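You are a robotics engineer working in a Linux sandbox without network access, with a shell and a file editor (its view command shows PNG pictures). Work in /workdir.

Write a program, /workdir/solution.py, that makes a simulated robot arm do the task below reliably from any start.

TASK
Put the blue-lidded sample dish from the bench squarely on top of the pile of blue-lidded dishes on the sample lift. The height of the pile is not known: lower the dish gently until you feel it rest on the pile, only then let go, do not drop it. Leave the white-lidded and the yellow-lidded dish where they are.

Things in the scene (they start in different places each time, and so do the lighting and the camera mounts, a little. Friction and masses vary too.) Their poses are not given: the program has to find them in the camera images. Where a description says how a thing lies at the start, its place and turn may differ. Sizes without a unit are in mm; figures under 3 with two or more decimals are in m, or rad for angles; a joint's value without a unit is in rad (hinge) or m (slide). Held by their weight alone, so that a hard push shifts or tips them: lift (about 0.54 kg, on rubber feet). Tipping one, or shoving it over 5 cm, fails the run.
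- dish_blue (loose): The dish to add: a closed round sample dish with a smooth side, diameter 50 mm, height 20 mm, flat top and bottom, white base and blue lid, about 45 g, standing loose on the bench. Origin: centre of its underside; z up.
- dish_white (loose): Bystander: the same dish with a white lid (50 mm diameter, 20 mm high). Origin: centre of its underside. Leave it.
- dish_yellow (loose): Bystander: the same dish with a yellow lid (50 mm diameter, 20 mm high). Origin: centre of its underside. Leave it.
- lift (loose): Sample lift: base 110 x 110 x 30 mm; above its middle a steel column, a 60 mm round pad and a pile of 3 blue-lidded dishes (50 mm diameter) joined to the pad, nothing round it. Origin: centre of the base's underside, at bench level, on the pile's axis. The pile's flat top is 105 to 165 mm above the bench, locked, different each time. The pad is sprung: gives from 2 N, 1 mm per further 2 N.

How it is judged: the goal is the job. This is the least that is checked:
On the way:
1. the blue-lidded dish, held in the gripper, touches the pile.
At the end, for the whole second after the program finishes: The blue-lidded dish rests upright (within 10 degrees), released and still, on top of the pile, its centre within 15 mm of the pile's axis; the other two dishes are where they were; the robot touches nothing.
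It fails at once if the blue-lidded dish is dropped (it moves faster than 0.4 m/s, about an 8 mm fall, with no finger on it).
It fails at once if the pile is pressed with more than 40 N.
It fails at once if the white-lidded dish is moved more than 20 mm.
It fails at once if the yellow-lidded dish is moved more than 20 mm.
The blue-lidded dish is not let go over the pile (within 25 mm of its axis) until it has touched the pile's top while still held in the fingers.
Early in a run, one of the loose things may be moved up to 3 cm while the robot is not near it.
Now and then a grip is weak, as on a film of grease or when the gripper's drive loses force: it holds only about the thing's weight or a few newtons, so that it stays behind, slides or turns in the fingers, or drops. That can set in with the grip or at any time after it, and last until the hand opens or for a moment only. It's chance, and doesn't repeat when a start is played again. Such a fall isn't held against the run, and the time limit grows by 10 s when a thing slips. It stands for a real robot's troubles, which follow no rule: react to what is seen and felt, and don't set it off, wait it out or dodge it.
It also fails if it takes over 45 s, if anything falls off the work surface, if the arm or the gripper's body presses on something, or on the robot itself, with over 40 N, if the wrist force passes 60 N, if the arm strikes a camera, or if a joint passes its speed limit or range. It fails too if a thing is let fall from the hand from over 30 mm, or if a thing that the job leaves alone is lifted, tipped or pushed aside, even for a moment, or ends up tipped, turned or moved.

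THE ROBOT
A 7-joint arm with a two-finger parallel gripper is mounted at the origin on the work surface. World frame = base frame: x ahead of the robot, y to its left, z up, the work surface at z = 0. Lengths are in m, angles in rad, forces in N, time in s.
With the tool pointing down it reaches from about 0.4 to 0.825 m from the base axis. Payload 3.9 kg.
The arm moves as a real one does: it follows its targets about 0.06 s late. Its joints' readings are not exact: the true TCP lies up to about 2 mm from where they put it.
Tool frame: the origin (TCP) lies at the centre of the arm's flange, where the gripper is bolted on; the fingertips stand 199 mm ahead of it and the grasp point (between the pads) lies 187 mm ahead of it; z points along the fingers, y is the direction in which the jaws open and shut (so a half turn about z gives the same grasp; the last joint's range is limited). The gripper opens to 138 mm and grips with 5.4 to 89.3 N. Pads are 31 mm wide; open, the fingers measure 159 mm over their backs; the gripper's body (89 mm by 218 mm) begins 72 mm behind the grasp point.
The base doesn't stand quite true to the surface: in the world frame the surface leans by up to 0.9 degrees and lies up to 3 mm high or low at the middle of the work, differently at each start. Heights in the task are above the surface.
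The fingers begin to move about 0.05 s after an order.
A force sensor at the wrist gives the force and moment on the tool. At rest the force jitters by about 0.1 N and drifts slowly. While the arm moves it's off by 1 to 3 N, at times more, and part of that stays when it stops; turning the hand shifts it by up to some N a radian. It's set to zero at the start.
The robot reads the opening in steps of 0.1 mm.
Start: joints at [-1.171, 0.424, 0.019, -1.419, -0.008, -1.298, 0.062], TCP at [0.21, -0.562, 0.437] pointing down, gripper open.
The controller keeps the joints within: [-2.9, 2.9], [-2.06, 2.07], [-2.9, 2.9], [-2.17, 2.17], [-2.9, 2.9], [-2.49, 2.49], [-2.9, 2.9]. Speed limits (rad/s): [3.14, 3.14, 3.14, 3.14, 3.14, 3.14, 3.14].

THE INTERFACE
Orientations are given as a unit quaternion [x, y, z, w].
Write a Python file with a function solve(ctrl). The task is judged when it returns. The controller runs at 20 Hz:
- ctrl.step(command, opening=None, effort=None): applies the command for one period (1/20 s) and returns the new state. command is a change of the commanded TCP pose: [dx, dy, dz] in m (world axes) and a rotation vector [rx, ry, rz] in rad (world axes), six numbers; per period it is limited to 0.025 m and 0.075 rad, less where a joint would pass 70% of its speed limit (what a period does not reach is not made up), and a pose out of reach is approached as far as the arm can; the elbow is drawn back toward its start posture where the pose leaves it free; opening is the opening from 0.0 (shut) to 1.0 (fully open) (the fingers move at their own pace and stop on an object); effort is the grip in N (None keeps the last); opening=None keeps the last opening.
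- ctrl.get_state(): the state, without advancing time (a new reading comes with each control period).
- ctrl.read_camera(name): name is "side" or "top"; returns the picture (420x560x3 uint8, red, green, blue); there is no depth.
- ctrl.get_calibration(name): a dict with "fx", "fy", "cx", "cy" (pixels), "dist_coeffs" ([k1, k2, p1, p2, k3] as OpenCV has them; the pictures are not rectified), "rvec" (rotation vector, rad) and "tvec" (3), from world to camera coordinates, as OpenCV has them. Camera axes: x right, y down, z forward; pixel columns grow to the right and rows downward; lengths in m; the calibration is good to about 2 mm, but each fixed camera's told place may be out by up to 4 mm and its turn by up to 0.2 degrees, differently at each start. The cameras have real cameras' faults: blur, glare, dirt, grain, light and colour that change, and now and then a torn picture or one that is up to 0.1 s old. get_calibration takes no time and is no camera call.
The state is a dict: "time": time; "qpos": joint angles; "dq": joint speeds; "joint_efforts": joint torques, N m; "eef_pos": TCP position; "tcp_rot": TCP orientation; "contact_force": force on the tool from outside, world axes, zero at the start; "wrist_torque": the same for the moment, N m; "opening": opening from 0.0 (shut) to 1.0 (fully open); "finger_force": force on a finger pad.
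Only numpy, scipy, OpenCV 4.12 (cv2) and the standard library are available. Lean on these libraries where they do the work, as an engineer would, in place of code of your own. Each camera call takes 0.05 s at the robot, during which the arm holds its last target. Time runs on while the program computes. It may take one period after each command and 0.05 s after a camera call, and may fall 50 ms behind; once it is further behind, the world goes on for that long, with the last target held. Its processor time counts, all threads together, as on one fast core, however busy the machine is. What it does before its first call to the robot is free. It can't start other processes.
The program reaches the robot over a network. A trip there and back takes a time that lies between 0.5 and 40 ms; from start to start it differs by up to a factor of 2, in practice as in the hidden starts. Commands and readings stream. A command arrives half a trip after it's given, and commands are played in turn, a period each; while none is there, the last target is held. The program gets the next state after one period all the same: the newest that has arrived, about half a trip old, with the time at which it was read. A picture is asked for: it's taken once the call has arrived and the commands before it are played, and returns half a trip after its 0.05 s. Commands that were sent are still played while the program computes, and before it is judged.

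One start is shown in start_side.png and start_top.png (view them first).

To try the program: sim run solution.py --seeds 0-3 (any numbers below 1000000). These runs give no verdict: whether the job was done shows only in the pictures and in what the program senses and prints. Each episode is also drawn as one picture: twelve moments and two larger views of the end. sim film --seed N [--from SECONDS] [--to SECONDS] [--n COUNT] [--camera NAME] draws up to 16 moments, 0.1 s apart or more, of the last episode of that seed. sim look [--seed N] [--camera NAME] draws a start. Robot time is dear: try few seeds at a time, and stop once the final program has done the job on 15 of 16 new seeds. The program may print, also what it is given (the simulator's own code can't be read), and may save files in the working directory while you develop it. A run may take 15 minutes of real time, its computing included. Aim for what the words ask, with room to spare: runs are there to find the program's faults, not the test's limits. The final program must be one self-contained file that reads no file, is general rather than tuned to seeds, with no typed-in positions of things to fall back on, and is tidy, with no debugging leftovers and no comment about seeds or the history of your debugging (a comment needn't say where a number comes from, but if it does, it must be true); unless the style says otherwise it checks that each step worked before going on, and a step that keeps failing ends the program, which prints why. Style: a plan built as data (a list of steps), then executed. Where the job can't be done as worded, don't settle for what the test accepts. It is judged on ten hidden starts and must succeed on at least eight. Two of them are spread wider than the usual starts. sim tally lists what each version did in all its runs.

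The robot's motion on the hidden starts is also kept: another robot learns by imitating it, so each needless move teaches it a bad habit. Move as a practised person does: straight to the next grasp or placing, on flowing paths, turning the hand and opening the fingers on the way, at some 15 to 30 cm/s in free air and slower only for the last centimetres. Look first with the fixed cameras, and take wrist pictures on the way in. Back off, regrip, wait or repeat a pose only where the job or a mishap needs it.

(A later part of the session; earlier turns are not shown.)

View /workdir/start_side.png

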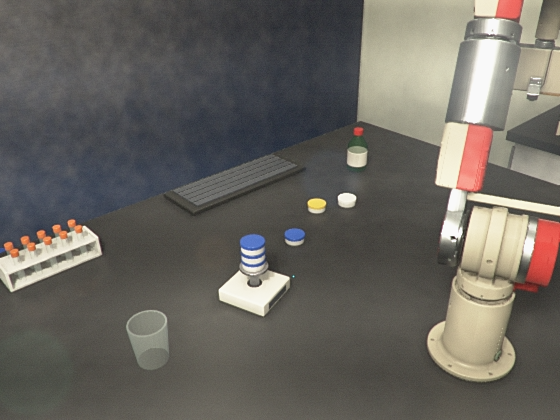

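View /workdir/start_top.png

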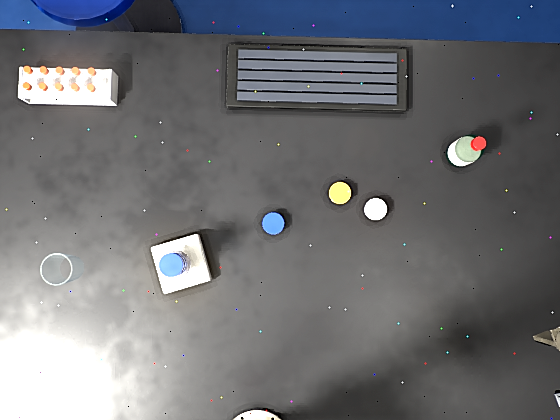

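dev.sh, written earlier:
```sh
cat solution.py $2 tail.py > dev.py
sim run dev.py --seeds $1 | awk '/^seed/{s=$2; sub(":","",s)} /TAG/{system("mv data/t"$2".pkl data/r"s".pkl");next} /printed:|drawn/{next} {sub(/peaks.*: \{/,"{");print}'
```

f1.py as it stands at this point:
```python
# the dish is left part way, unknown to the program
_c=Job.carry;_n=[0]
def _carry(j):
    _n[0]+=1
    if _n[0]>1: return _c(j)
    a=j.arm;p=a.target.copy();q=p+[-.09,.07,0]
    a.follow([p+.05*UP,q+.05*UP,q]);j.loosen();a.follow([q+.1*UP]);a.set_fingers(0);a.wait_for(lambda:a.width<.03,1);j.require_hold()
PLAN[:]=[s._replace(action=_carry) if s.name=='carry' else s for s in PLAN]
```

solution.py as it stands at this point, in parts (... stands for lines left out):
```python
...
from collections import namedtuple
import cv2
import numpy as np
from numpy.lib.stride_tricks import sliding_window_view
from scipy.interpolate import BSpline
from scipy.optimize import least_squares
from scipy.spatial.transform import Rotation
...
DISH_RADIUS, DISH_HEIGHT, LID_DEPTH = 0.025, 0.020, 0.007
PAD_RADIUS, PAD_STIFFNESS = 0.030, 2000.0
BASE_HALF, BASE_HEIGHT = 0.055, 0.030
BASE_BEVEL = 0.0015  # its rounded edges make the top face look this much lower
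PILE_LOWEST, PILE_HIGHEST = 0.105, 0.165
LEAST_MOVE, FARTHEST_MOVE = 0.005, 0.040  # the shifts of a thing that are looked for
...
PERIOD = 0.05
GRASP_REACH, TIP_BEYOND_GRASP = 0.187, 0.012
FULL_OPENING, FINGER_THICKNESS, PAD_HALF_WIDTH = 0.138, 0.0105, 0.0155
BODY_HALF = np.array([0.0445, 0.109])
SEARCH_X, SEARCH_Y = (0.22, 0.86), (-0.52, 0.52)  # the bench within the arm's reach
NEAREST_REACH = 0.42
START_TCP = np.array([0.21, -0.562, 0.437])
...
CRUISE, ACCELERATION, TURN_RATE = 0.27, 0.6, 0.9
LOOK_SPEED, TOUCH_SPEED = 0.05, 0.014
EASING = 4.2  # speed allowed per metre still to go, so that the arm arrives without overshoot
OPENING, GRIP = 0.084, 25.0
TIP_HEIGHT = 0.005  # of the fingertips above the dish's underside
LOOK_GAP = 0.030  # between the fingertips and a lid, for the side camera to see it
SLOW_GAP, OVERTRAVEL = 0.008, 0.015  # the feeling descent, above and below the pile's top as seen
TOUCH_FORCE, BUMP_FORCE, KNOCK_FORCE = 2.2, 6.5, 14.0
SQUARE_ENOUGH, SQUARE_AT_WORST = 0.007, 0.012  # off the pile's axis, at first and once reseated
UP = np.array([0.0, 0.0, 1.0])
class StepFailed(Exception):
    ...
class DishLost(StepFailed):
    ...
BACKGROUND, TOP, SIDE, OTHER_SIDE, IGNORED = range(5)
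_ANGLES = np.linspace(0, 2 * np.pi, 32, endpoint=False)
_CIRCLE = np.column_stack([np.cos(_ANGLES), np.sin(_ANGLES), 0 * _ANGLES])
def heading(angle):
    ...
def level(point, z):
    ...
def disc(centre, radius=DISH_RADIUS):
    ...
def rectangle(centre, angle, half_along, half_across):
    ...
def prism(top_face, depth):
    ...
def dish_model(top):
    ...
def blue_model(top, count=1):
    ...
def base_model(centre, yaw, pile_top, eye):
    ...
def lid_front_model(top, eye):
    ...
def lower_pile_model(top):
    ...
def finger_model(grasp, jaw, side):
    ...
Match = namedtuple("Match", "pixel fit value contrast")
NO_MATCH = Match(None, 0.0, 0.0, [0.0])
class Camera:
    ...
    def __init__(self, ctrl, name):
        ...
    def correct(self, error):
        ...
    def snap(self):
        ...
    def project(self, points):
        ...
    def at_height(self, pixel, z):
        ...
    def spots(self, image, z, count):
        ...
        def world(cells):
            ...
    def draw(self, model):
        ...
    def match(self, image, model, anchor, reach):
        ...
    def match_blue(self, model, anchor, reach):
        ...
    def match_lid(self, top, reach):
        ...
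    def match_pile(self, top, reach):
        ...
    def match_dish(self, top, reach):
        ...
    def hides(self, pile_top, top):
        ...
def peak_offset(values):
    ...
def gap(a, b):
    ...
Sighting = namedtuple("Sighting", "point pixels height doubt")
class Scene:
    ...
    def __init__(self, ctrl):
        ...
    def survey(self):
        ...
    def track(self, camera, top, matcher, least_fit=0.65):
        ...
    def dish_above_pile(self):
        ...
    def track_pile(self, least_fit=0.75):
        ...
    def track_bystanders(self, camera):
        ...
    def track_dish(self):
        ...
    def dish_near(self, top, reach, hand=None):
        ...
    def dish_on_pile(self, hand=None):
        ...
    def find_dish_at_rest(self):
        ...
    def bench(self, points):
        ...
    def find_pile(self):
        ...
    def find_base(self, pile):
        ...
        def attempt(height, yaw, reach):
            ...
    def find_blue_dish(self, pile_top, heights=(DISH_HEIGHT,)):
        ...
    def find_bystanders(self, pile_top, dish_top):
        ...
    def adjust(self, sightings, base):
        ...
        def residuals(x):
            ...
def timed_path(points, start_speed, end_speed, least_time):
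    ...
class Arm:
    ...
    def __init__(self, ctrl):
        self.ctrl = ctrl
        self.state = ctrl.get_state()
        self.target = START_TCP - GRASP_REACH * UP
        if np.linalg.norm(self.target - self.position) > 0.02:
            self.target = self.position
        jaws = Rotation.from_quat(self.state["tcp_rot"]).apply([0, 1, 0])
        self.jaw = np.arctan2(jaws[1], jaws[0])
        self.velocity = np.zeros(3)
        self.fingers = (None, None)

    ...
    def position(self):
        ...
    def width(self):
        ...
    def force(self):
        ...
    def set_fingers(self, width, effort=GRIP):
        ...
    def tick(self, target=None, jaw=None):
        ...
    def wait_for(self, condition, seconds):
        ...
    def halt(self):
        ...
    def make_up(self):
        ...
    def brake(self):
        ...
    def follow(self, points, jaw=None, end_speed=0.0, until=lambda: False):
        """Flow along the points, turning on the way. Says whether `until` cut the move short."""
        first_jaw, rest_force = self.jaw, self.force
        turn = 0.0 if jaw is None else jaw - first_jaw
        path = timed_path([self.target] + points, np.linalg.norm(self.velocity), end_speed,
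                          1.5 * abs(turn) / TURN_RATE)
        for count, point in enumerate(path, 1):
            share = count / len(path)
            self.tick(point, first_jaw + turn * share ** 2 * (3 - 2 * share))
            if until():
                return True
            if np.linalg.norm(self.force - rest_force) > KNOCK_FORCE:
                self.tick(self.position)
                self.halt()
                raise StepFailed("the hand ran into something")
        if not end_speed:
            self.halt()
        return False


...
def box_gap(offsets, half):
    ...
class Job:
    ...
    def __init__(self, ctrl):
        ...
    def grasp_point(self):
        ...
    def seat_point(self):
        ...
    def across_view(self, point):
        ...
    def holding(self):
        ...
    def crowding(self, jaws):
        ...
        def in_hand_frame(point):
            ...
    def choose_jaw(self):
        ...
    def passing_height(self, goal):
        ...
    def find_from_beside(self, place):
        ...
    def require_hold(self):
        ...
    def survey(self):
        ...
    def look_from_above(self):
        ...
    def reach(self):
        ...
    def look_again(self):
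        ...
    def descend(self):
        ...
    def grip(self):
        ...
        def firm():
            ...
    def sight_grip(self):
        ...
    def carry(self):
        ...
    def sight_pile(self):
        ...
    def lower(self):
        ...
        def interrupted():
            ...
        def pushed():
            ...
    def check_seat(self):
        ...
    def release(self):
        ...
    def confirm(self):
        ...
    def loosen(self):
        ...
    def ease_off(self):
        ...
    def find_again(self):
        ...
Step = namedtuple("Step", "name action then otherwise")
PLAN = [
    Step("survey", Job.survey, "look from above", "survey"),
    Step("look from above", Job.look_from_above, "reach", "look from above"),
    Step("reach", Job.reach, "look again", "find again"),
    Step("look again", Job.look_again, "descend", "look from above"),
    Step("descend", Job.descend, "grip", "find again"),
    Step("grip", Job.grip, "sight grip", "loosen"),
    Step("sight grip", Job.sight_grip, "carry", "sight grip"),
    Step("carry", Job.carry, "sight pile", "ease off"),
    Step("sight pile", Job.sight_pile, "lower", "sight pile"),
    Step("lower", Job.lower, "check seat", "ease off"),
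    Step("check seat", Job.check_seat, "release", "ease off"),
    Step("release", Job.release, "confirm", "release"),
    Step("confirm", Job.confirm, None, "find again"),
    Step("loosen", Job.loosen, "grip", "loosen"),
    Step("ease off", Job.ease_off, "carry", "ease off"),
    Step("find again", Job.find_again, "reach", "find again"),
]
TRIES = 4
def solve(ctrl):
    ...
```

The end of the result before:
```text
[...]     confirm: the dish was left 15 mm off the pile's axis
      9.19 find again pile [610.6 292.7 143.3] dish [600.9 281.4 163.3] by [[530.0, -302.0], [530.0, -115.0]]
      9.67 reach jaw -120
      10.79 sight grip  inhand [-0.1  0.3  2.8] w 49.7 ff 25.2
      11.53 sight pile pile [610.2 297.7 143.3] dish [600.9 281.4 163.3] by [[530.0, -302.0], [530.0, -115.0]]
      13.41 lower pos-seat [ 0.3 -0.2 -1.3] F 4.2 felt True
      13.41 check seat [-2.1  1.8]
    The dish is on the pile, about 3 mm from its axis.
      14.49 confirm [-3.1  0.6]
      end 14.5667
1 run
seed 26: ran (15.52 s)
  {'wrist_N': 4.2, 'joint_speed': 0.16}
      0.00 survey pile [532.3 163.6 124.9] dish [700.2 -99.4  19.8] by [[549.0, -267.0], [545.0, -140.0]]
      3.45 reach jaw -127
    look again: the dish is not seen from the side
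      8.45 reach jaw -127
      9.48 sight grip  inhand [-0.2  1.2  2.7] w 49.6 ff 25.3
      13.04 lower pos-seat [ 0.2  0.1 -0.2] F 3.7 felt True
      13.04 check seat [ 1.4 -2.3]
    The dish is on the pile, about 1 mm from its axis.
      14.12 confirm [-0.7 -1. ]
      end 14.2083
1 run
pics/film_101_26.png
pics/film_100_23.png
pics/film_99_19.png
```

```bash
cd /workdir; sed -i 's/if np.linalg.norm(self.force - rest_force) > KNOCK_FORCE:/if np.linalg.norm(self.force) - rest_force > KNOCK_FORCE:/; s/first_jaw, rest_force = self.jaw, self.force/first_jaw, rest_force = self.jaw, np.linalg.norm(self.force)/' solution.py; sed -i 's/q=p+\[-.09,.07,0\]/q=p+[.02,.12,0]/' f1.py; sh dev.sh 19-19 f1.py; cp $(ls -t pics/film* | head -1) v.png; cat solution.py
```

View /workdir/v.png

```text
seed 19: ran (19.95 s, 0.05 s of it while the program computed)
  {'wrist_N': 5.99, 'joint_speed': 0.2}
      0.00 survey pile [633.6 229.9 137.9] dish [ 573.7 -262.1   20.1] by [[516.0, 13.0], [500.0, -167.0]]
      2.76 reach jaw -128
      2.76 look again pile [604.4 231.2 137.9] dish [ 573.7 -262.1   20.1] by [[516.0, 13.0], [500.0, -167.0]]
      3.84 sight grip  inhand [3.6 4.8 2.8] w 49.6 ff 25.0
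    carry: the dish is not in the fingers
      10.01 find again pile [604.4 231.2 137.9] dish [ 597.4 -137.7   20.4] by [[516.0, 13.0], [500.0, -167.0]]
      12.35 reach jaw -126
      13.44 sight grip  inhand [2.6 5.4 2.6] w 49.6 ff 25.0
      17.46 lower pos-seat [ 0.2  0.  -2.9] F 3.4 felt True
      17.46 check seat [-4.1  1.9]
    The dish is on the pile, about 4 mm from its axis.
      18.55 confirm [-4.2  0.2]
      end 18.6333
1 run
"""Put the blue-lidded dish on the pile of the sample lift.

The two fixed cameras find the things by matching drawn models of them. The arm
then picks the dish, carries it over the pile, lowers it until the wrist feels
the pile, and lets go. PLAN, at the end, lists the steps and their recoveries.
"""
from collections import namedtuple

import cv2
import numpy as np
from numpy.lib.stride_tricks import sliding_window_view
from scipy.interpolate import BSpline
from scipy.optimize import least_squares
from scipy.spatial.transform import Rotation

cv2.setNumThreads(1)

# Things (m, N/m)
DISH_RADIUS, DISH_HEIGHT, LID_DEPTH = 0.025, 0.020, 0.007
PAD_RADIUS, PAD_STIFFNESS = 0.030, 2000.0
BASE_HALF, BASE_HEIGHT = 0.055, 0.030
BASE_BEVEL = 0.0015  # its rounded edges make the top face look this much lower
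PILE_LOWEST, PILE_HIGHEST = 0.105, 0.165
LEAST_MOVE, FARTHEST_MOVE = 0.005, 0.040  # the shifts of a thing that are looked for

# Robot (m, s)
PERIOD = 0.05
GRASP_REACH, TIP_BEYOND_GRASP = 0.187, 0.012
FULL_OPENING, FINGER_THICKNESS, PAD_HALF_WIDTH = 0.138, 0.0105, 0.0155
BODY_HALF = np.array([0.0445, 0.109])
SEARCH_X, SEARCH_Y = (0.22, 0.86), (-0.52, 0.52)  # the bench within the arm's reach
NEAREST_REACH = 0.42
START_TCP = np.array([0.21, -0.562, 0.437])

# Motion (m, s, rad, N)
CRUISE, ACCELERATION, TURN_RATE = 0.27, 0.6, 0.9
LOOK_SPEED, TOUCH_SPEED = 0.05, 0.014
EASING = 4.2  # speed allowed per metre still to go, so that the arm arrives without overshoot
OPENING, GRIP = 0.084, 25.0
TIP_HEIGHT = 0.005  # of the fingertips above the dish's underside
LOOK_GAP = 0.030  # between the fingertips and a lid, for the side camera to see it
SLOW_GAP, OVERTRAVEL = 0.008, 0.015  # the feeling descent, above and below the pile's top as seen
TOUCH_FORCE, BUMP_FORCE, KNOCK_FORCE = 2.2, 6.5, 14.0
SQUARE_ENOUGH, SQUARE_AT_WORST = 0.007, 0.012  # off the pile's axis, at first and once reseated

UP = np.array([0.0, 0.0, 1.0])


class StepFailed(Exception):
    """A step's check did not pass."""


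class DishLost(StepFailed):
    """The dish is not where the step needs it, so it has to be found again."""


# ------------------------------------------------------------------ models
# A model is a list of (layer, corner points) of convex solids, in drawing order.
# Every layer has one unknown colour.
BACKGROUND, TOP, SIDE, OTHER_SIDE, IGNORED = range(5)
_ANGLES = np.linspace(0, 2 * np.pi, 32, endpoint=False)
_CIRCLE = np.column_stack([np.cos(_ANGLES), np.sin(_ANGLES), 0 * _ANGLES])


def heading(angle):
    return np.array([np.cos(angle), np.sin(angle), 0.0])


def level(point, z):
    return np.append(point[:2], z)


def disc(centre, radius=DISH_RADIUS):
    return centre + radius * _CIRCLE


def rectangle(centre, angle, half_along, half_across):
    along, across = half_along * heading(angle), half_across * heading(angle + np.pi / 2)
    return centre + np.array([along + across, along - across, -along - across, -along + across])


def prism(top_face, depth):
    return np.vstack([top_face, top_face - depth * UP])


def dish_model(top):
    return [(SIDE, prism(disc(top), DISH_HEIGHT)), (TOP, disc(top))]


def blue_model(top, count=1):
    """The blue parts of `count` stacked dishes."""
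    solids = []
    for level in reversed(range(count)):
        lid = top - level * DISH_HEIGHT * UP
        solids.append((BACKGROUND, prism(disc(lid, DISH_RADIUS - 0.001), DISH_HEIGHT)))
        solids.append((OTHER_SIDE if level else SIDE, prism(disc(lid), LID_DEPTH)))
    return solids + [(TOP, disc(top))]


def base_model(centre, yaw, pile_top, eye):
    """The lift's base as seen from `eye`, without what the column and pile hide."""
    face = rectangle(centre, yaw, BASE_HALF, BASE_HALF)
    edges = sorted((face[[i, i - 1]] for i in range(4)),
                   key=lambda edge: np.linalg.norm(edge.mean(0) - eye))
    return [(SIDE, prism(edges[1], BASE_HEIGHT)), (OTHER_SIDE, prism(edges[0], BASE_HEIGHT)),
            (TOP, face), (IGNORED, prism(disc(pile_top, 0.02), pile_top[2] - centre[2])),
            (IGNORED, prism(disc(pile_top, PAD_RADIUS + 0.004), 3.4 * DISH_HEIGHT))]


def lid_front_model(top, eye):
    """A blue lid without the far part of its top face, which mirrors the hand above it."""
    away = level(top - eye, 0.0)
    return blue_model(top) + [(IGNORED, disc(top + 0.018 * away / np.linalg.norm(away), 0.026))]


def lower_pile_model(top):
    """The pile's two lower lids, which a dish on top doesn't hide."""
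    return blue_model(top, 3)[:-2] + [(IGNORED, prism(disc(top + 0.01 * UP, 0.026), 0.021))]


def finger_model(grasp, jaw, side):
    """One finger of the hand round a dish; it hides what was drawn before it."""
    tip = grasp + side * (DISH_RADIUS + FINGER_THICKNESS / 2) * heading(jaw) - TIP_BEYOND_GRASP * UP
    return [(IGNORED, prism(rectangle(tip + 0.05 * UP, jaw, FINGER_THICKNESS / 2, PAD_HALF_WIDTH), 0.05))]


# ------------------------------------------------------------------ cameras
Match = namedtuple("Match", "pixel fit value contrast")
NO_MATCH = Match(None, 0.0, 0.0, [0.0])


class Camera:
    """A fixed camera, its latest picture, and the matching of models to it."""

    def __init__(self, ctrl, name):
        cal = ctrl.get_calibration(name)
        self.ctrl, self.name = ctrl, name
        self.matrix = np.array([[cal["fx"], 0, cal["cx"]], [0, cal["fy"], cal["cy"]], [0, 0, 1]])
        self.distortion = np.asarray(cal["dist_coeffs"], float)
        self.told_turn = cv2.Rodrigues(np.asarray(cal["rvec"], float))[0]
        self.told_eye = -self.told_turn.T @ np.asarray(cal["tvec"], float)
        self.correct(np.zeros(6))
        self.brightness = self.blueness = None

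    def correct(self, error):
        """Set the pose to the told one plus a shift and a turn."""
        self.eye = self.told_eye + error[:3]
        self.turn = cv2.Rodrigues(error[3:])[0] @ self.told_turn

    def snap(self):
        red, green, blue = cv2.split(self.ctrl.read_camera(self.name))
        self.brightness = (red.astype(np.float32) + green + blue) / 3
        self.blueness = cv2.subtract(blue, red, dtype=cv2.CV_32F)

    def project(self, points):
        local = (points - self.eye) @ self.turn.T
        x, y = local[..., 0] / local[..., 2], local[..., 1] / local[..., 2]
        k1, k2, p1, p2, k3 = self.distortion
        r2 = x * x + y * y
        gain = 1 + r2 * (k1 + r2 * (k2 + r2 * k3))
        bent = np.stack([x * gain + 2 * p1 * x * y + p2 * (r2 + 2 * x * x),
                         y * gain + 2 * p2 * x * y + p1 * (r2 + 2 * y * y)], -1)
        return bent * self.matrix.diagonal()[:2] + self.matrix[:2, 2]

    def at_height(self, pixel, z):
        """The point at height z that is seen at this pixel."""
        flat = cv2.undistortPoints(np.reshape(pixel, (1, 1, 2)), self.matrix, self.distortion)
        ray = self.turn.T @ np.append(flat, 1.0)
        return self.eye + ray * (z - self.eye[2]) / ray[2]

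    def spots(self, image, z, count):
        """The places at height z that look most like a bright lid."""
        cell = 0.004
        origin = np.array([SEARCH_X[0], SEARCH_Y[0]])
        width, length = int(np.ptp(SEARCH_X) / cell), int(np.ptp(SEARCH_Y) / cell)

        def world(cells):
            return np.column_stack([origin + cell * cells, np.full(len(cells), z)])

        corners = np.float32([[0, 0], [width, 0], [width, length], [0, length]])
        warp = cv2.getPerspectiveTransform(np.float32(self.project(world(corners))), corners)
        plan = cv2.warpPerspective(image, warp, (width, length), borderMode=cv2.BORDER_REPLICATE)
        radius = np.hypot(*np.mgrid[-9:10, -9:10]) * cell / DISH_RADIUS
        inside, rim = radius < 0.95, (radius > 1.05) & (radius < 1.5)
        score = cv2.filter2D(plan, -1, inside / inside.sum() - rim / rim.sum())
        peaks = score == cv2.dilate(score, np.ones((9, 9), np.uint8))
        return world(np.argwhere(peaks)[np.argsort(-score[peaks])[:count], ::-1])

    def draw(self, model):
        """The model's layers as soft masks, and the pixel of their corner."""
        fine, margin = 4, 4
        outlines = [self.project(points) for _, points in model]
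        extent = np.vstack([o for o, (layer, _) in zip(outlines, model) if layer != IGNORED])
        corner = np.floor(extent.min(0)).astype(int) - margin
        size = np.ceil(extent.max(0)).astype(int) + margin + 1 - corner
        labels = np.zeros(size[::-1] * fine, np.uint8)
        for outline, (layer, _) in zip(outlines, model):
            points = np.rint(((outline - corner + 0.5) * fine - 0.5) * 16).astype(np.int32)
            cv2.fillConvexPoly(labels, cv2.convexHull(points), layer, shift=4)
        masks = {}
        for layer in {layer for layer, _ in model} - {BACKGROUND}:
            mask = cv2.resize(np.float32(labels == layer), tuple(size), interpolation=cv2.INTER_AREA)
            masks[layer] = cv2.GaussianBlur(mask, (3, 3), 0.6)
        return masks, corner

    def match(self, image, model, anchor, reach):
        """Slide the model up to `reach` pixels to where it explains the image best.

        Gives the pixel of `anchor` there, the share of the image's variance that is
        explained, the top face's value, and each layer's contrast with the background.
        """
        masks, corner = self.draw(model)
        ignored = masks.pop(IGNORED, 0.0)
        layers = [masks[layer] for layer in sorted(masks)]
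        used = cv2.dilate(np.uint8(sum(layers) > 0.5), np.ones((7, 7), np.uint8)) * (ignored < 0.1) > 0
        low = np.maximum(corner - reach, 0)
        high = np.minimum(corner + used.shape[::-1] + reach, image.shape[1::-1])
        if np.any(high - low < np.add(used.shape[::-1], 2)) or used.sum() < 30:
            return NO_MATCH
        window = image[low[1]:high[1], low[0]:high[0]]
        level = window.mean()
        patches = sliding_window_view(window - level, used.shape)[..., used]
        design = np.column_stack([np.ones(used.sum(), np.float32)] + [layer[used] for layer in layers])
        energy = (patches @ np.linalg.qr(design)[0]) ** 2
        variance = np.einsum("ijk,ijk->ij", patches, patches) - energy[..., 0]
        fit = energy[..., 1:].sum(2) / (variance + 9.0 * used.sum())  # flat areas must not fit
        row, col = np.unravel_index(fit.argmax(), fit.shape)
        if not (0 < row < fit.shape[0] - 1 and 0 < col < fit.shape[1] - 1):
            return NO_MATCH
        shift = low - corner + [col + peak_offset(fit[row, col - 1:col + 2]),
                                row + peak_offset(fit[row - 1:row + 2, col])]
        background, *contrast = np.linalg.lstsq(design, patches[row, col], rcond=None)[0]
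        return Match(self.project(anchor) + shift, float(fit[row, col]),
                     level + background + contrast[0], contrast)

    def match_blue(self, model, anchor, reach):
        found = self.match(self.blueness, model, anchor, reach)
        return found if found.fit > 0.5 and found.contrast[0] > 12 else NO_MATCH

    def match_lid(self, top, reach):
        """A single blue-lidded dish."""
        return self.match_blue(blue_model(top), top, reach)

    def match_pile(self, top, reach):
        """The pile from the side, told from a single dish by its lower blue bands."""
        found = self.match(self.blueness, blue_model(top, 3), top, reach)
        banded = found.contrast[-1] > max(10, 0.15 * found.contrast[0])
        return found if found.fit > 0.5 and found.contrast[0] > 0 and banded else NO_MATCH

    def match_dish(self, top, reach):
        """A dish of any colour."""
        found = self.match(self.brightness, dish_model(top), top, reach)
        return found if found.fit > 0.5 and max(np.abs(found.contrast)) > 15 else NO_MATCH

    def hides(self, pile_top, top):
        """Whether the pile overlaps the dish at `top` in the picture."""
        if top[2] > pile_top[2] - DISH_HEIGHT / 2:
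            return False
        pile = cv2.convexHull(np.float32(self.project(prism(disc(pile_top), 3.3 * DISH_HEIGHT))))
        return any(cv2.pointPolygonTest(pile, tuple(p), False) > 0 for p in self.project(disc(top))[::2])


def peak_offset(values):
    """Where the parabola through three values peaks, counted from the middle one."""
    before, middle, after = values
    return 0.5 * (after - before) / max(2 * middle - before - after, 1e-9)


def gap(a, b):
    """Level distance between two points."""
    return float(np.linalg.norm(a[:2] - b[:2]))


# ------------------------------------------------------------------ scene
# A sighting: a first guess of a point, its pixel in each camera that shows it,
# and its height above the bench with the doubt about that.
Sighting = namedtuple("Sighting", "point pixels height doubt")


class Scene:
    """Where the things are: the centres of the tops of the dishes and of the pile."""

    def __init__(self, ctrl):
        self.side, self.top = Camera(ctrl, "side"), Camera(ctrl, "top")
        self.cameras = (self.side, self.top)
        self.pile = self.dish = None
        self.bystanders = []
        self.dish_in_side_view = False
        self.plane = np.zeros(3)  # the bench's height and slopes

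    def survey(self):
        """Find everything in a fresh picture from each camera."""
        for camera in self.cameras:
            camera.correct(np.zeros(6))
            camera.snap()
        pile = self.find_pile()
        base = []
        if self.top not in pile.pixels:
            pile, *base = self.find_base(pile)
        dish = self.find_blue_dish(pile.point)
        others = self.find_bystanders(pile.point, dish.point)
        points = self.adjust([pile, dish] + others, base)
        self.pile, self.dish, self.bystanders = points[0], points[1], list(points[2:])
        self.dish_in_side_view = self.side in dish.pixels

    def track(self, camera, top, matcher, least_fit=0.65):
        """Where the camera's picture shows the thing last seen at `top`, or None."""
        if camera.hides(self.pile, top):
            return None
        seen = matcher(top, 3)
        if seen.fit < 0.75:
            around = camera.project(disc(top, FARTHEST_MOVE)) - camera.project(top)
< truncated lines 329-586 >
...    self.halt()

    def follow(self, points, jaw=None, end_speed=0.0, until=lambda: False):
        """Flow along the points, turning on the way. Says whether `until` cut the move short."""
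        first_jaw, rest_force = self.jaw, np.linalg.norm(self.force)
        turn = 0.0 if jaw is None else jaw - first_jaw
        path = timed_path([self.target] + points, np.linalg.norm(self.velocity), end_speed,
                          1.5 * abs(turn) / TURN_RATE)
        for count, point in enumerate(path, 1):
            share = count / len(path)
            self.tick(point, first_jaw + turn * share ** 2 * (3 - 2 * share))
            if until():
                return True
            if np.linalg.norm(self.force) - rest_force > KNOCK_FORCE:
                self.tick(self.position)
                self.halt()
                raise StepFailed("the hand ran into something")
        if not end_speed:
            self.halt()
        return False


# ------------------------------------------------------------------ job
def box_gap(offsets, half):
    """Distances of points from an axis-aligned rectangle about the origin."""
    return np.linalg.norm(np.maximum(np.abs(offsets) - half, 0), axis=-1)


class Job:
    """The steps. Each returns when it has worked and raises StepFailed when it hasn't."""

    def __init__(self, ctrl):
        self.scene, self.arm = Scene(ctrl), Arm(ctrl)
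        self.in_hand = None  # the held dish's top, from the grasp point, as the cameras see it
        self.felt = False  # whether the last descent ended on the pile's push
        self.reseats = 0
        self.seen_from_above = False
        self.lost_at = None

    # -- helpers
    def grasp_point(self):
        return self.scene.dish + (TIP_HEIGHT + TIP_BEYOND_GRASP - DISH_HEIGHT) * UP

    def seat_point(self):
        """Where the grasp point is when the held dish rests on the pile."""
        return self.scene.pile + DISH_HEIGHT * UP - self.in_hand

    def across_view(self, point):
        """The heading at `point` along which the side camera measures best."""
        view = point - self.scene.side.eye
        return np.arctan2(view[1], view[0]) + np.pi / 2

    def holding(self):
        return abs(self.arm.width - 2 * DISH_RADIUS) < 0.006

    def crowding(self, jaws):
        """For each jaw heading, how badly the open hand at the dish lacks room."""
        scene = self.scene

        def in_hand_frame(point):
            x, y = (point - scene.dish)[:2]
            return np.column_stack([y * np.cos(jaws) - x * np.sin(jaws), x * np.cos(jaws) + y * np.sin(jaws)])

        fingers = np.array([PAD_HALF_WIDTH, OPENING / 2 + FINGER_THICKNESS])
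        shortfalls = [0.018 + DISH_RADIUS - box_gap(in_hand_frame(top), fingers) for top in scene.bystanders]
        if not scene.dish_above_pile():
            lift = in_hand_frame(scene.pile)
            shortfalls.append(0.008 + np.sqrt(2) * BASE_HALF - box_gap(lift, fingers))
            shortfalls.append(0.025 + PAD_RADIUS - box_gap(lift, BODY_HALF))
        return sum(((np.maximum(short, 0) / 0.004) ** 2 for short in shortfalls), np.zeros(len(jaws)))

    def choose_jaw(self):
        """A jaw heading that clears the neighbours and leaves the held dish in the side view."""
        scene, arm = self.scene, self.arm
        preferred = self.across_view((scene.dish + scene.pile) / 2)
        preferred -= np.pi * round((preferred - arm.jaw) / np.pi)
        jaws = preferred + np.radians(np.arange(-90, 91, 3))
        best = jaws[np.argmin(np.abs(jaws - preferred) + 0.5 * np.abs(jaws - arm.jaw) + self.crowding(jaws))]
        now, at_best = self.crowding(np.array([arm.jaw, best]))
        return arm.jaw if gap(arm.target, scene.dish) < 2 * FARTHEST_MOVE and now < at_best + 2 else best

    def passing_height(self, goal):
        """How high the grasp point must stay on the way to `goal` for the hand to clear the pile."""
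        way = np.linspace(self.arm.target, goal, 30)
        near = min(gap(point, self.scene.pile) for point in way) < np.linalg.norm(BODY_HALF) + 0.05
        return self.scene.pile[2] + TIP_BEYOND_GRASP + 0.04 if near else 0.0

    def find_from_beside(self, place):
        """Hold the arm out of the top camera's view of `place`, and find the dish."""
        scene, arm = self.scene, self.arm
        height = PILE_HIGHEST + 0.05
        way = [level(0.5 * heading(np.arctan2(place[1], place[0]) - 0.55), height)]
        if arm.target[2] < height - 0.01:
            way.insert(0, level(arm.target, height))
        if gap(arm.target, way[-1]) > 0.01:
            arm.halt()
            arm.follow(way, self.choose_jaw())
        scene.dish = scene.find_dish_at_rest()
        scene.track_bystanders(scene.top)
        self.seen_from_above = True

    def require_hold(self):
        if not self.holding():
            self.lost_at = self.arm.position
            self.arm.brake()
            raise DishLost("the dish is not in the fingers")

    # -- the job
    def survey(self):
        self.scene.survey()

    def look_from_above(self):
        """Only if the side camera can't show the dish: check on it with the hand close beside it."""
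        if not (self.scene.dish_in_side_view or self.seen_from_above):
            self.find_from_beside(self.scene.dish)

    def reach(self):
        """Sweep to just above the dish, turning the hand and setting the fingers on the way."""
        arm, grasp = self.arm, self.grasp_point()
        hover = level(grasp, self.scene.dish[2] + LOOK_GAP + TIP_BEYOND_GRASP)
        way = [hover]
        if gap(arm.target, hover) > 0.045:
            height = max(hover[2] + 0.04, self.passing_height(hover))
            way.insert(0, level(hover, height))
            if height > hover[2] + 0.04:
                way.insert(1, level(hover, height - 0.04))
            if arm.target[2] < height - 0.01:
                way.insert(0, level(arm.target, height))
        arm.set_fingers(OPENING)
        arm.halt()
        arm.follow(way, self.choose_jaw(), LOOK_SPEED if len(way) > 1 else 0.0)

    def look_again(self):
        """Things may have been moved, so don't go down before the dish is seen under the hand."""
        scene, arm = self.scene, self.arm
        scene.side.snap()
        if not scene.dish_above_pile():
            scene.track_pile()
        scene.track_dish()
        scene.track_bystanders(scene.side)
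        arm.make_up()
        if not (scene.dish_in_side_view or self.seen_from_above):
            raise StepFailed("the dish is not seen from the side")
        if gap(arm.target, scene.dish) > 0.004 or self.choose_jaw() != arm.jaw:
            raise StepFailed("things have moved")

    def descend(self):
        """Go down round the dish, stopping early if the fingertips meet the bench."""
        arm, grasp = self.arm, self.grasp_point()
        rest = arm.force[2]
        if arm.follow([grasp], until=lambda: arm.force[2] - rest > BUMP_FORCE):
            arm.tick(level(arm.target, arm.position[2] + 0.002))
            arm.halt()
            if arm.position[2] > grasp[2] + 0.008:
                raise StepFailed("a finger landed on something")

    def grip(self):
        arm = self.arm

        def firm():
            return arm.state["finger_force"] > 0.6 * GRIP

        arm.set_fingers(0.0)
        arm.wait_for(lambda: firm() or arm.width < DISH_RADIUS, 0.6)
        self.require_hold()
        if not firm():
            raise StepFailed("the grip is weak")

    def sight_grip(self):
        """Note where the dish sits in the hand, as the camera that also sees the pile shows it."""
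        scene, arm = self.scene, self.arm
        jaws = heading(arm.jaw)
        top = scene.dish - ((scene.dish - arm.position) @ jaws) * jaws  # the jaws centre the dish
        scene.side.snap()
        if not scene.dish_above_pile():
            scene.track_pile()
        seen = None if scene.side.hides(scene.pile, top) else scene.dish_near(top, (5, 4), arm)
        if seen is not None:
            across = heading(self.across_view(top))
            top += ((seen - top) @ across) * (jaws @ across) * jaws
        self.in_hand = top - arm.position

    def carry(self):
        """Take the dish in one arc to above the pile."""
        arm, hover = self.arm, self.seat_point() + LOOK_GAP * UP
        height, distance = hover[2] + 0.03, gap(arm.target, hover)
        way = [level(arm.target, hover[2])]
        if distance > 2 * DISH_RADIUS:
            keep_out = min(1.0, 0.14 / distance)  # be above the pile before the hand's body is near it
            way = [level(arm.target, min(arm.target[2] + 0.06, height - 0.01)),
                   level(hover + keep_out * (arm.target - hover), height), level(hover, height), hover]
        arm.follow(way, end_speed=LOOK_SPEED if len(way) > 1 else 0.0, until=lambda: not self.holding())
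        self.require_hold()

    def sight_pile(self):
        """The lift may have been moved, so see it under the dish before going down."""
        self.scene.side.snap()
        self.arm.make_up()
        if not self.scene.track_pile(least_fit=0.5):
            raise StepFailed("the pile is not seen")

    def lower(self):
        """Come down, the last centimetre at a creep, until the wrist feels the pile and keeps feeling it."""
        arm, seat = self.arm, self.seat_point()
        forces = []

        def interrupted():
            forces.append(arm.force[2])
            return not self.holding() or forces[-1] - np.median(forces) > BUMP_FORCE

        way = [seat + SLOW_GAP * UP]
        if gap(arm.target, seat) > 0.002:
            way = [level(seat, arm.target[2]), level(seat, arm.target[2] - 0.01)] + way
            arm.halt()
        arm.follow(way, end_speed=TOUCH_SPEED, until=interrupted)
        rest = np.median(forces[-9:])

        def pushed():
            return arm.force[2] - rest > TOUCH_FORCE

        self.felt = False
        while not self.felt and arm.target[2] > seat[2] - OVERTRAVEL:
            if pushed():
                self.felt = not arm.wait_for(lambda: not pushed(), 2 * PERIOD)
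            else:
                arm.tick(arm.target - TOUCH_SPEED * PERIOD * UP)
            self.require_hold()
        arm.halt()
        excess = arm.force[2] - rest - BUMP_FORCE
        if excess > 0:  # a pad that is pressed far down would toss the dish when it's let go
            arm.follow([arm.target + (excess + TOUCH_FORCE) / PAD_STIFFNESS * UP])
        if gap(arm.position, seat) > 0.002:
            arm.wait_for(lambda: gap(arm.position, seat) < 0.0015, 0.6)

    def check_seat(self):
        """Look before letting go: with the dish on the pile, the side picture gives its place."""
        scene, arm = self.scene, self.arm
        scene.side.snap()
        top = scene.dish_on_pile(arm)
        miss = None if top is None else gap(top, scene.pile)
        if not self.felt:
            # In a weak grip the pile pushes the dish up the fingers with next to no force.
            if miss is None or miss > SQUARE_AT_WORST:
                raise StepFailed("the pile was not felt")
        elif miss is not None and miss > (SQUARE_AT_WORST if self.reseats else SQUARE_ENOUGH):
            self.reseats += 1
            self.in_hand = top - arm.position
            raise StepFailed(f"the dish sits {miss * 1000:.0f} mm off the pile's axis")

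    def release(self):
        self.loosen()
        self.arm.follow([level(self.arm.target, self.scene.pile[2] + DISH_HEIGHT + LOOK_GAP + TIP_BEYOND_GRASP)])

    def confirm(self):
        scene = self.scene
        scene.side.snap()
        top = scene.dish_on_pile()
        if top is None:
            raise DishLost("the dish is not seen on the pile")
        miss = gap(top, scene.pile)
        if miss > SQUARE_AT_WORST:
            raise DishLost(f"the dish was left {miss * 1000:.0f} mm off the pile's axis")
        print(f"The dish is on the pile, about {miss * 1000:.0f} mm from its axis.")

    # -- recoveries
    def loosen(self):
        self.arm.set_fingers(OPENING)
        if not self.arm.wait_for(lambda: self.arm.width > 2 * DISH_RADIUS + 0.012, 1.0):
            raise StepFailed("the fingers did not open")

    def ease_off(self):
        """Lift the dish clear, so that it can be set down afresh."""
        arm = self.arm
        arm.follow([level(arm.target, max(arm.target[2] + 0.01, self.seat_point()[2] + LOOK_GAP))])
        self.require_hold()

    def find_again(self):
        """Open the empty hand and find the dish, moving out of the cameras' way only if need be."""
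        scene, arm = self.scene, self.arm
        over_pile = gap(arm.target, scene.pile) < 2 * DISH_RADIUS
        below = scene.pile[2] + DISH_HEIGHT if over_pile else scene.dish[2]
        self.loosen()
        arm.follow([level(arm.target, max(arm.target[2], below + LOOK_GAP + TIP_BEYOND_GRASP + 0.01))])
        scene.side.snap()
        top = scene.dish_on_pile() if over_pile else scene.dish_near(scene.dish, (12, 7))
        if top is None or scene.side.hides(scene.pile, top):
            self.find_from_beside(scene.dish if self.lost_at is None else self.lost_at)
        else:
            scene.dish = top


# ------------------------------------------------------------------ plan
# A step: its name, what it does, the step after it, and the step after a failure.
# Whichever step loses the dish is followed by "find again".
Step = namedtuple("Step", "name action then otherwise")
PLAN = [
    Step("survey", Job.survey, "look from above", "survey"),
    Step("look from above", Job.look_from_above, "reach", "look from above"),
    Step("reach", Job.reach, "look again", "find again"),
    Step("look again", Job.look_again, "descend", "look from above"),
    Step("descend", Job.descend, "grip", "find again"),
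    Step("grip", Job.grip, "sight grip", "loosen"),
    Step("sight grip", Job.sight_grip, "carry", "sight grip"),
    Step("carry", Job.carry, "sight pile", "ease off"),
    Step("sight pile", Job.sight_pile, "lower", "sight pile"),
    Step("lower", Job.lower, "check seat", "ease off"),
    Step("check seat", Job.check_seat, "release", "ease off"),
    Step("release", Job.release, "confirm", "release"),
    Step("confirm", Job.confirm, None, "find again"),
    Step("loosen", Job.loosen, "grip", "loosen"),
    Step("ease off", Job.ease_off, "carry", "ease off"),
    Step("find again", Job.find_again, "reach", "find again"),
]
TRIES = 4


def solve(ctrl):
    job = Job(ctrl)
    steps = {step.name: step for step in PLAN}
    failures = dict.fromkeys(steps, 0)
    step = PLAN[0]
    while step:
        try:
            step.action(job)
            step = steps.get(step.then)
        except StepFailed as reason:
            failures[step.name] += 1
            print(f"{step.name}: {reason}")
            if failures[step.name] == TRIES:
                print(f"Giving up: '{step.name}' failed {TRIES} times.")
                return
            step = steps["find again" if isinstance(reason, DishLost) else step.otherwise]
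```

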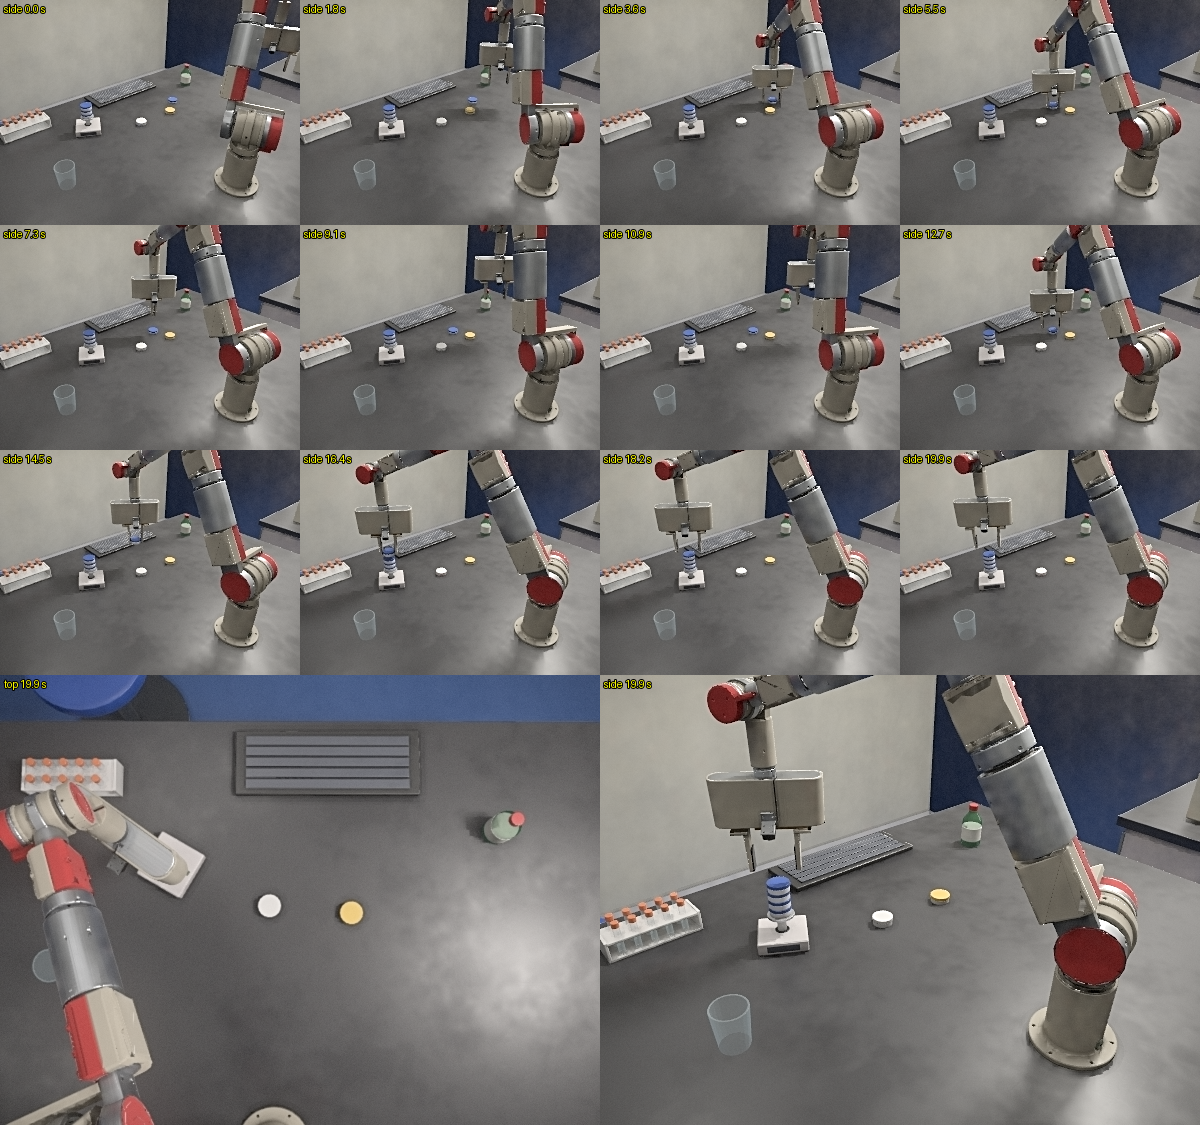

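```bash
cd /workdir; python3 - <<'E'
s=open('solution.py').read()
def rep(a,b):
    global s
    assert a in s,a
    s=s.replace(a,b)
rep('''    for level in reversed(range(count)):
        lid = top - level *''','''    for tier in reversed(range(count)):
        lid = top - tier *''')
rep("OTHER_SIDE if level else","OTHER_SIDE if tier else")
rep("level = window.mean()","mean = window.mean()")
rep("window - level,","window - mean,")
rep("level + background","mean + background")
rep("TOUCH_FORCE, BUMP_FORCE, KNOCK_FORCE = 2.2,","FAINT_FORCE, TOUCH_FORCE, BUMP_FORCE, KNOCK_FORCE = 0.5, 2.2,")
rep("        self.felt = False  # whether the last descent ended on the pile's push\n","        self.firm_touch = False  # whether the last descent ended on a clear push from the pile\n")
rep('''        self.felt = False
        while not self.felt and''','''        self.firm_touch = False
        while not self.firm_touch and''')
rep("self.felt = not arm","self.firm_touch = not arm")
rep('''            self.require_hold()
        arm.halt()
        excess''','''            forces.append(arm.force[2])
            self.require_hold()
        arm.halt()
        # In a weak grip the pile pushes the dish up the fingers with only a faint force.
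        if not self.firm_touch and np.mean(forces[-10:]) - rest < FAINT_FORCE:
            raise StepFailed("the pile was not felt")
        excess''')
rep('''        if not self.felt:
            # In a weak grip the pile pushes the dish up the fingers with next to no force.
            if miss is None or miss > SQUARE_AT_WORST:
                raise StepFailed("the pile was not felt")''','''        if not self.firm_touch:
            if miss is None or miss > SQUARE_AT_WORST:
                raise StepFailed("the touch was faint and the dish is not seen on the pile")''')
rep("(preferred - arm.jaw) / np.pi)","(preferred - arm.start_jaw) / np.pi)")
rep("np.arange(-90, 91, 3))","np.arange(-69, 112, 3))  # a half turn within the wrist's range")
rep("self.jaw = np.arctan2(jaws[1], jaws[0])","self.jaw = self.start_jaw = np.arctan2(jaws[1], jaws[0])")
rep("def finger_model(grasp, jaw, side):\n    \"\"\"One finger of the hand round a dish; it hides what was drawn before it.\"\"\"","def finger_model(grasp, jaw, side):\n    \"\"\"One finger of the hand round a dish, on `side` (+1 or -1); what it covers is ignored.\"\"\"")
rep("        self.lost_at = None\n","        self.lost_at = None  # where the hand was when it last lost the dish\n")
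open('solution.py','w').write(s)
E
sed -i 's/j.felt/j.firm_touch/' tail.py; sed -n 322,585p solution.py; awk 'length>120' solution.py; sim run solution.py --seeds 1000-1007 | grep -v printed:
```

```text
        return self.dish[2] > self.pile[2]

    def track_pile(self, least_fit=0.75):
        now = self.track(self.side, self.pile, self.side.match_pile, least_fit)
        if now is not None:
            self.pile = now
        return now is not None

    def track_bystanders(self, camera):
        found = [self.track(camera, top, camera.match_dish) for top in self.bystanders]
        self.bystanders = [top if now is None else now for top, now in zip(self.bystanders, found)]

    def track_dish(self):
        now = self.track(self.side, self.dish, self.side.match_lid)
        self.dish_in_side_view = now is not None
        if now is not None:
            self.dish = now

    def dish_near(self, top, reach, hand=None):
        """Where the side picture shows the blue dish, taken to be at the height of `top`.

        None if it's not within `reach` pixels. The fingers of `hand` may hide part of it.
        """
        side = self.side
        model = blue_model(top)
        if hand is not None:
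            near = np.sign(heading(hand.jaw) @ (side.eye - top))
            model = lid_front_model(top, side.eye) + finger_model(hand.position, hand.jaw, near)
        seen = side.match_blue(model, top, np.array(reach))
        return side.at_height(seen.pixel, top[2]) if seen.fit else None

    def dish_on_pile(self, hand=None):
        """The top of the dish on the pile, placed against the pile in the same picture, or None."""
        side = self.side
        top = self.dish_near(self.pile + DISH_HEIGHT * UP, (14, 6), hand)
        pile = side.match(side.blueness, lower_pile_model(self.pile), self.pile, np.array([16, 5]))
        if top is None or pile.fit < 0.35 or pile.contrast[0] <= 0:
            return None
        return top + self.pile - side.at_height(pile.pixel, self.pile[2])

    def find_dish_at_rest(self):
        """The blue dish, on the bench or on the lift's base, once it lies still."""
        last = self.dish
        for _ in range(6):
            for camera in self.cameras:
                camera.snap()
            sighting = self.find_blue_dish(self.pile, (DISH_HEIGHT, DISH_HEIGHT + BASE_HEIGHT))
            camera = self.top if self.top in sighting.pixels else self.side
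            top = camera.at_height(sighting.pixels[camera], self.bench(sighting.point) + sighting.height)
            if gap(top, last) < LEAST_MOVE:
                return top
            last = top
        raise StepFailed("the dish does not come to rest")

    def bench(self, points):
        """The bench's height under the points."""
        middle = np.array([np.mean(SEARCH_X), np.mean(SEARCH_Y)])
        return self.plane[0] + (points[..., :2] - middle) @ self.plane[1:]

    def find_pile(self):
        side, top = self.cameras
        middle, spread = (PILE_LOWEST + PILE_HIGHEST) / 2, (PILE_HIGHEST - PILE_LOWEST) / 2
        seen = max((side.match_pile(p, 10) for p in side.spots(side.blueness, middle, 8)), key=lambda m: m.fit)
        if not seen.fit:
            raise StepFailed("the pile is not seen")
        # The side camera's line of sight says where the top camera must show the lid.
        line = np.array([side.at_height(seen.pixel, z)
                         for z in middle + np.linspace(-1.4, 1.4, 57) * spread])
        line_pixels = top.project(line)
        best, point = NO_MATCH, line[len(line) // 2]
        for guess in line[4::8]:
            lid = top.match_lid(guess, 8)
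            if lid.fit > best.fit:
                misses = np.linalg.norm(line_pixels - lid.pixel, axis=1)
                if misses.min() < 7:
                    best, point = lid, line[misses.argmin()]
        seen = max(seen, side.match_pile(point, 3), key=lambda m: m.fit)
        pixels = {side: seen.pixel, top: best.pixel} if best.fit else {side: seen.pixel}
        return Sighting(point, pixels, middle, spread)

    def find_base(self, pile):
        """The pile and the lift's base, which gives the pile's distance if glare hides it from above."""
        side, top = self.cameras

        def attempt(height, yaw, reach):
            pile_top = side.at_height(pile.pixels[side], height)
            centre = np.append(pile_top[:2], BASE_HEIGHT)
            return side.match(side.brightness, base_model(centre, yaw, pile_top, side.eye), centre, reach), yaw

        heights = np.linspace(PILE_LOWEST - 0.015, PILE_HIGHEST + 0.015, 91)
        feet = np.array([np.append(side.at_height(pile.pixels[side], h)[:2], BASE_HEIGHT) for h in heights])
        height, yaw = pile.height, 0.0
        for turns, reach in ((np.arange(0, 90, 10), 18), (np.arange(-6, 7, 3), 5), ([-1.5, 0, 1.5], 3)):
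            seen, yaw = max((attempt(height, yaw + turn, reach) for turn in np.radians(turns)),
                            key=lambda result: result[0].fit)
            if seen.fit < 0.4:
                raise StepFailed("the lift's base is not seen")
            nearest = np.linalg.norm(side.project(feet) - seen.pixel, axis=1).argmin()
            height = heights[nearest]
        foot, pile_top = feet[nearest], side.at_height(pile.pixels[side], height)
        above = top.match(top.brightness, base_model(foot, yaw, pile_top, top.eye), foot, 9)
        pixels = {side: seen.pixel, top: above.pixel} if above.fit > 0.35 else {side: seen.pixel}
        return pile._replace(point=pile_top), Sighting(foot, pixels, BASE_HEIGHT - BASE_BEVEL, 0.001)

    def find_blue_dish(self, pile_top, heights=(DISH_HEIGHT,)):
        best_score, best = 5.0, None
        for point in np.vstack([c.spots(c.blueness, z, 4) for c in self.cameras for z in heights]):
            if point[2] > BASE_HEIGHT and gap(point, pile_top) > 1.3 * BASE_HALF:
                continue
            score, pixels = 0.0, {}
            for camera in self.cameras:
                if camera.hides(pile_top, point):
                    continue
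                seen = camera.match_lid(point, 8)
                score += seen.fit ** 2 * np.clip(seen.value, 0, seen.contrast[0])
                if not seen.fit and camera is self.top:
                    seen = camera.match_dish(point, 7)  # glare may bleach the lid
                if seen.fit:
                    pixels[camera] = seen.pixel
            if score > best_score:
                best_score, best = score, Sighting(point, pixels, point[2], 0.0005)
        if best is None:
            raise StepFailed("the blue-lidded dish is not seen")
        return best

    def find_bystanders(self, pile_top, dish_top):
        rated = []
        for point in np.vstack([c.spots(c.brightness, DISH_HEIGHT, 9) for c in self.cameras]):
            if gap(point, pile_top) < BASE_HALF + DISH_RADIUS or gap(point, dish_top) < 1.6 * DISH_RADIUS:
                continue
            seen = {c: c.match_dish(point, 6) for c in self.cameras if not c.hides(pile_top, point)}
            pixels = {c: m.pixel for c, m in seen.items() if m.fit}
            if pixels:
                rated.append((sum(m.fit ** 2 for m in seen.values()), Sighting(point, pixels, DISH_HEIGHT, 0.0005)))
        chosen = []
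        for _, sighting in sorted(rated, key=lambda pair: -pair[0]):
            if all(gap(sighting.point, other.point) > 1.6 * DISH_RADIUS for other in chosen):
                chosen.append(sighting)
        return chosen[:2]

    def adjust(self, sightings, base):
        """Fit the points, the bench's lean and the cameras' pose errors to all sightings."""
        everything = sightings + base
        start = np.array([s.point for s in everything])
        heights, doubts = np.array([(s.height, s.doubt) for s in everything]).T
        spread = np.array(2 * ([0.0025] * 3 + [0.0015] * 3) + [0.002, 0.007, 0.007])
        views = [(c, [i for i, s in enumerate(everything) if c in s.pixels]) for c in self.cameras]

        def residuals(x):
            errors, points = x[:15] * spread, start + 0.003 * x[15:].reshape(-1, 3)
            self.plane = errors[12:]
            parts = [x[:15], (points[:, 2] - self.bench(points) - heights) / doubts]
            for k, (camera, seen) in enumerate(views):
                camera.correct(errors[6 * k:6 * k + 6])
                pixels = np.reshape([everything[i].pixels[camera] for i in seen], (-1, 2))
                parts.append((camera.project(points[seen]) - pixels).ravel() / 0.4)
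            if base:
                parts.append((points[0, :2] - points[-1, :2]) / 0.001)
            return np.concatenate(parts)

        fitted = least_squares(residuals, np.zeros(15 + start.size), loss="soft_l1", f_scale=2.0,
                               ftol=1e-2, max_nfev=8).x
        residuals(fitted)  # leaves the cameras and the bench at their fitted poses
        return (start + 0.003 * fitted[15:].reshape(-1, 3))[:len(sightings)]


# ------------------------------------------------------------------ arm
def timed_path(points, start_speed, end_speed, least_time):
    """One position a period along a smooth curve that rounds the corners of `points`."""
    points = np.array(points)
    degree = min(2, len(points) - 1)
    knots = np.r_[[0.0] * degree, np.linspace(0, 1, len(points) - degree + 1), [1.0] * degree]
    curve = BSpline(knots, points, degree)(np.linspace(0, 1, 150))
    radius = np.linalg.norm(curve[:, :2], axis=1)
    curve[:, :2] *= np.maximum(1, min(NEAREST_REACH, radius[0], radius[-1]) / radius)[:, None]
    chords = np.diff(curve, axis=0)
    lengths = np.linalg.norm(chords, axis=1) + 1e-9
    bend = np.linalg.norm(np.diff(chords / lengths[:, None], axis=0), axis=1) / lengths[1:]
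    speed = np.r_[start_speed, np.minimum(CRUISE, np.sqrt(1.5 * ACCELERATION / (bend + 1e-6))), end_speed]
    along = np.r_[0, np.cumsum(lengths)]
    speed[1:-1] = np.minimum(speed, max(end_speed, TOUCH_SPEED) + EASING * (along[-1] - along))[1:-1]
    sideways = np.linalg.norm(chords[:, :2], axis=1)
    to_go = np.cumsum(sideways[::-1])[::-1]
    speed[1:-1] = np.minimum(speed[:-1], (TOUCH_SPEED + EASING * to_go) * lengths / (sideways + 1e-12))[1:]
    gained = 2 * ACCELERATION * along
    squared = np.minimum(np.minimum.accumulate(speed ** 2 - gained) + gained,
                         np.minimum.accumulate((speed ** 2 + gained)[::-1])[::-1] - gained)
    speed = np.sqrt(np.maximum(squared, 1e-8))
    times = np.r_[0, np.cumsum(2 * lengths / (speed[1:] + speed[:-1]))]
    ticks = np.linspace(0, times[-1], 1 + max(1, round(max(times[-1], least_time) / PERIOD)))[1:]
    return np.column_stack([np.interp(ticks, times, axis) for axis in curve.T])


class Arm:
    """The hand, pointing down, commanded by its grasp point and the heading of its jaws."""

    def __init__(self, ctrl):
        self.ctrl = ctrl
        self.state = ctrl.get_state()
        self.target = START_TCP - GRASP_REACH * UP
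        if np.linalg.norm(self.target - self.position) > 0.02:
            self.target = self.position
        jaws = Rotation.from_quat(self.state["tcp_rot"]).apply([0, 1, 0])
        self.jaw = self.start_jaw = np.arctan2(jaws[1], jaws[0])
        self.velocity = np.zeros(3)
        self.fingers = (None, None)

    @property
    def position(self):
        return self.state["eef_pos"] + Rotation.from_quat(self.state["tcp_rot"]).apply(GRASP_REACH * UP)

    @property
    def width(self):
        return self.state["opening"] * FULL_OPENING

    @property
    def force(self):
        return np.asarray(self.state["contact_force"])

    def set_fingers(self, width, effort=GRIP):
        """Takes effect with the next period."""
        self.fingers = (width / FULL_OPENING, effort)

    def tick(self, target=None, jaw=None):
        move = np.zeros(3) if target is None else target - self.target
        turn = 0.0 if jaw is None else jaw - self.jaw
        self.state = self.ctrl.step(np.r_[move, 0, 0, turn], *self.fingers)
        self.target, self.jaw, self.velocity = self.target + move, self.jaw + turn, move / PERIOD

    def wait_for(self, condition, seconds):
        for _ in range(round(seconds / PERIOD)):
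            self.tick()
            if condition():
                return True
        return False

    def halt(self):
        """Have the next move start from rest."""
        self.velocity = np.zeros(3)

    def make_up(self):
        """If the arm has fallen well short of its target, plan on from where it is."""
        if gap(self.position, self.target) > 0.015:
            self.target = level(self.position, self.target[2])

    def brake(self):
        for share in (0.75, 0.6, 0.4):
            self.tick(self.target + share * self.velocity * PERIOD)
        self.halt()

    def follow(self, points, jaw=None, end_speed=0.0, until=lambda: False):
        """Flow along the points, turning on the way. Says whether `until` cut the move short."""
        first_jaw, rest_force = self.jaw, np.linalg.norm(self.force)
        turn = 0.0 if jaw is None else jaw - first_jaw
        path = timed_path([self.target] + points, np.linalg.norm(self.velocity), end_speed,
                          1.5 * abs(turn) / TURN_RATE)
        for count, point in enumerate(path, 1):
            share = count / len(path)
            self.tick(point, first_jaw + turn * share ** 2 * (3 - 2 * share))
            if until():
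                return True
            if np.linalg.norm(self.force) - rest_force > KNOCK_FORCE:
                self.tick(self.position)
                self.halt()
seed 1000: ran (10.82 s, 0.28 s of it while the program computed)
  peaks (forces smoothed over 0.04 s; joint_speed as a share of its limit): {'wrist_N': 3.64, 'joint_speed': 0.23}
    The dish is on the pile, about 1 mm from its axis.
seed 1001: ran (11.07 s, 0.22 s of it while the program computed)
  peaks (forces smoothed over 0.04 s; joint_speed as a share of its limit): {'wrist_N': 3.71, 'joint_speed': 0.27}
    The dish is on the pile, about 7 mm from its axis.
seed 1002: ran (10.36 s)
  peaks (forces smoothed over 0.04 s; joint_speed as a share of its limit): {'wrist_N': 4.16, 'joint_speed': 0.29}
    look again: things have moved
    The dish is on the pile, about 3 mm from its axis.
seed 1003: ran (10.61 s, 0.07 s of it while the program computed)
  peaks (forces smoothed over 0.04 s; joint_speed as a share of its limit): {'wrist_N': 4.41, 'joint_speed': 0.17}
    The dish is on the pile, about 2 mm from its axis.
seed 1004: ran (10.04 s, 0.08 s of it while the program computed)
  peaks (forces smoothed over 0.04 s; joint_speed as a share of its limit): {'wrist_N': 3.96, 'joint_speed': 0.18}
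    The dish is on the pile, about 1 mm from its axis.
seed 1005: ran (10.92 s, 0.05 s of it while the program computed)
  peaks (forces smoothed over 0.04 s; joint_speed as a share of its limit): {'wrist_N': 4.08, 'joint_speed': 0.15}
    The dish is on the pile, about 1 mm from its axis.
seed 1006: ran (11.0 s, 0.29 s of it while the program computed)
  peaks (forces smoothed over 0.04 s; joint_speed as a share of its limit): {'wrist_N': 4.46, 'joint_speed': 0.19}
    The dish is on the pile, about 1 mm from its axis.
seed 1007: ran (10.54 s, 0.11 s of it while the program computed)
  peaks (forces smoothed over 0.04 s; joint_speed as a share of its limit): {'wrist_N': 4.2, 'joint_speed': 0.19}
    The dish is on the pile, about 4 mm from its axis.
seed 1000 drawn, picture: /workdir/pics/film_110_1000.png
seed 1001 drawn, picture: /workdir/pics/film_110_1001.png
seed 1002 drawn, picture: /workdir/pics/film_110_1002.png
seed 1003 drawn, picture: /workdir/pics/film_110_1003.png
seed 1004 drawn, picture: /workdir/pics/film_110_1004.png
seed 1005 drawn, picture: /workdir/pics/film_110_1005.png
seed 1006 drawn, picture: /workdir/pics/film_110_1006.png
seed 1007 drawn, picture: /workdir/pics/film_110_1007.png
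8 run
```

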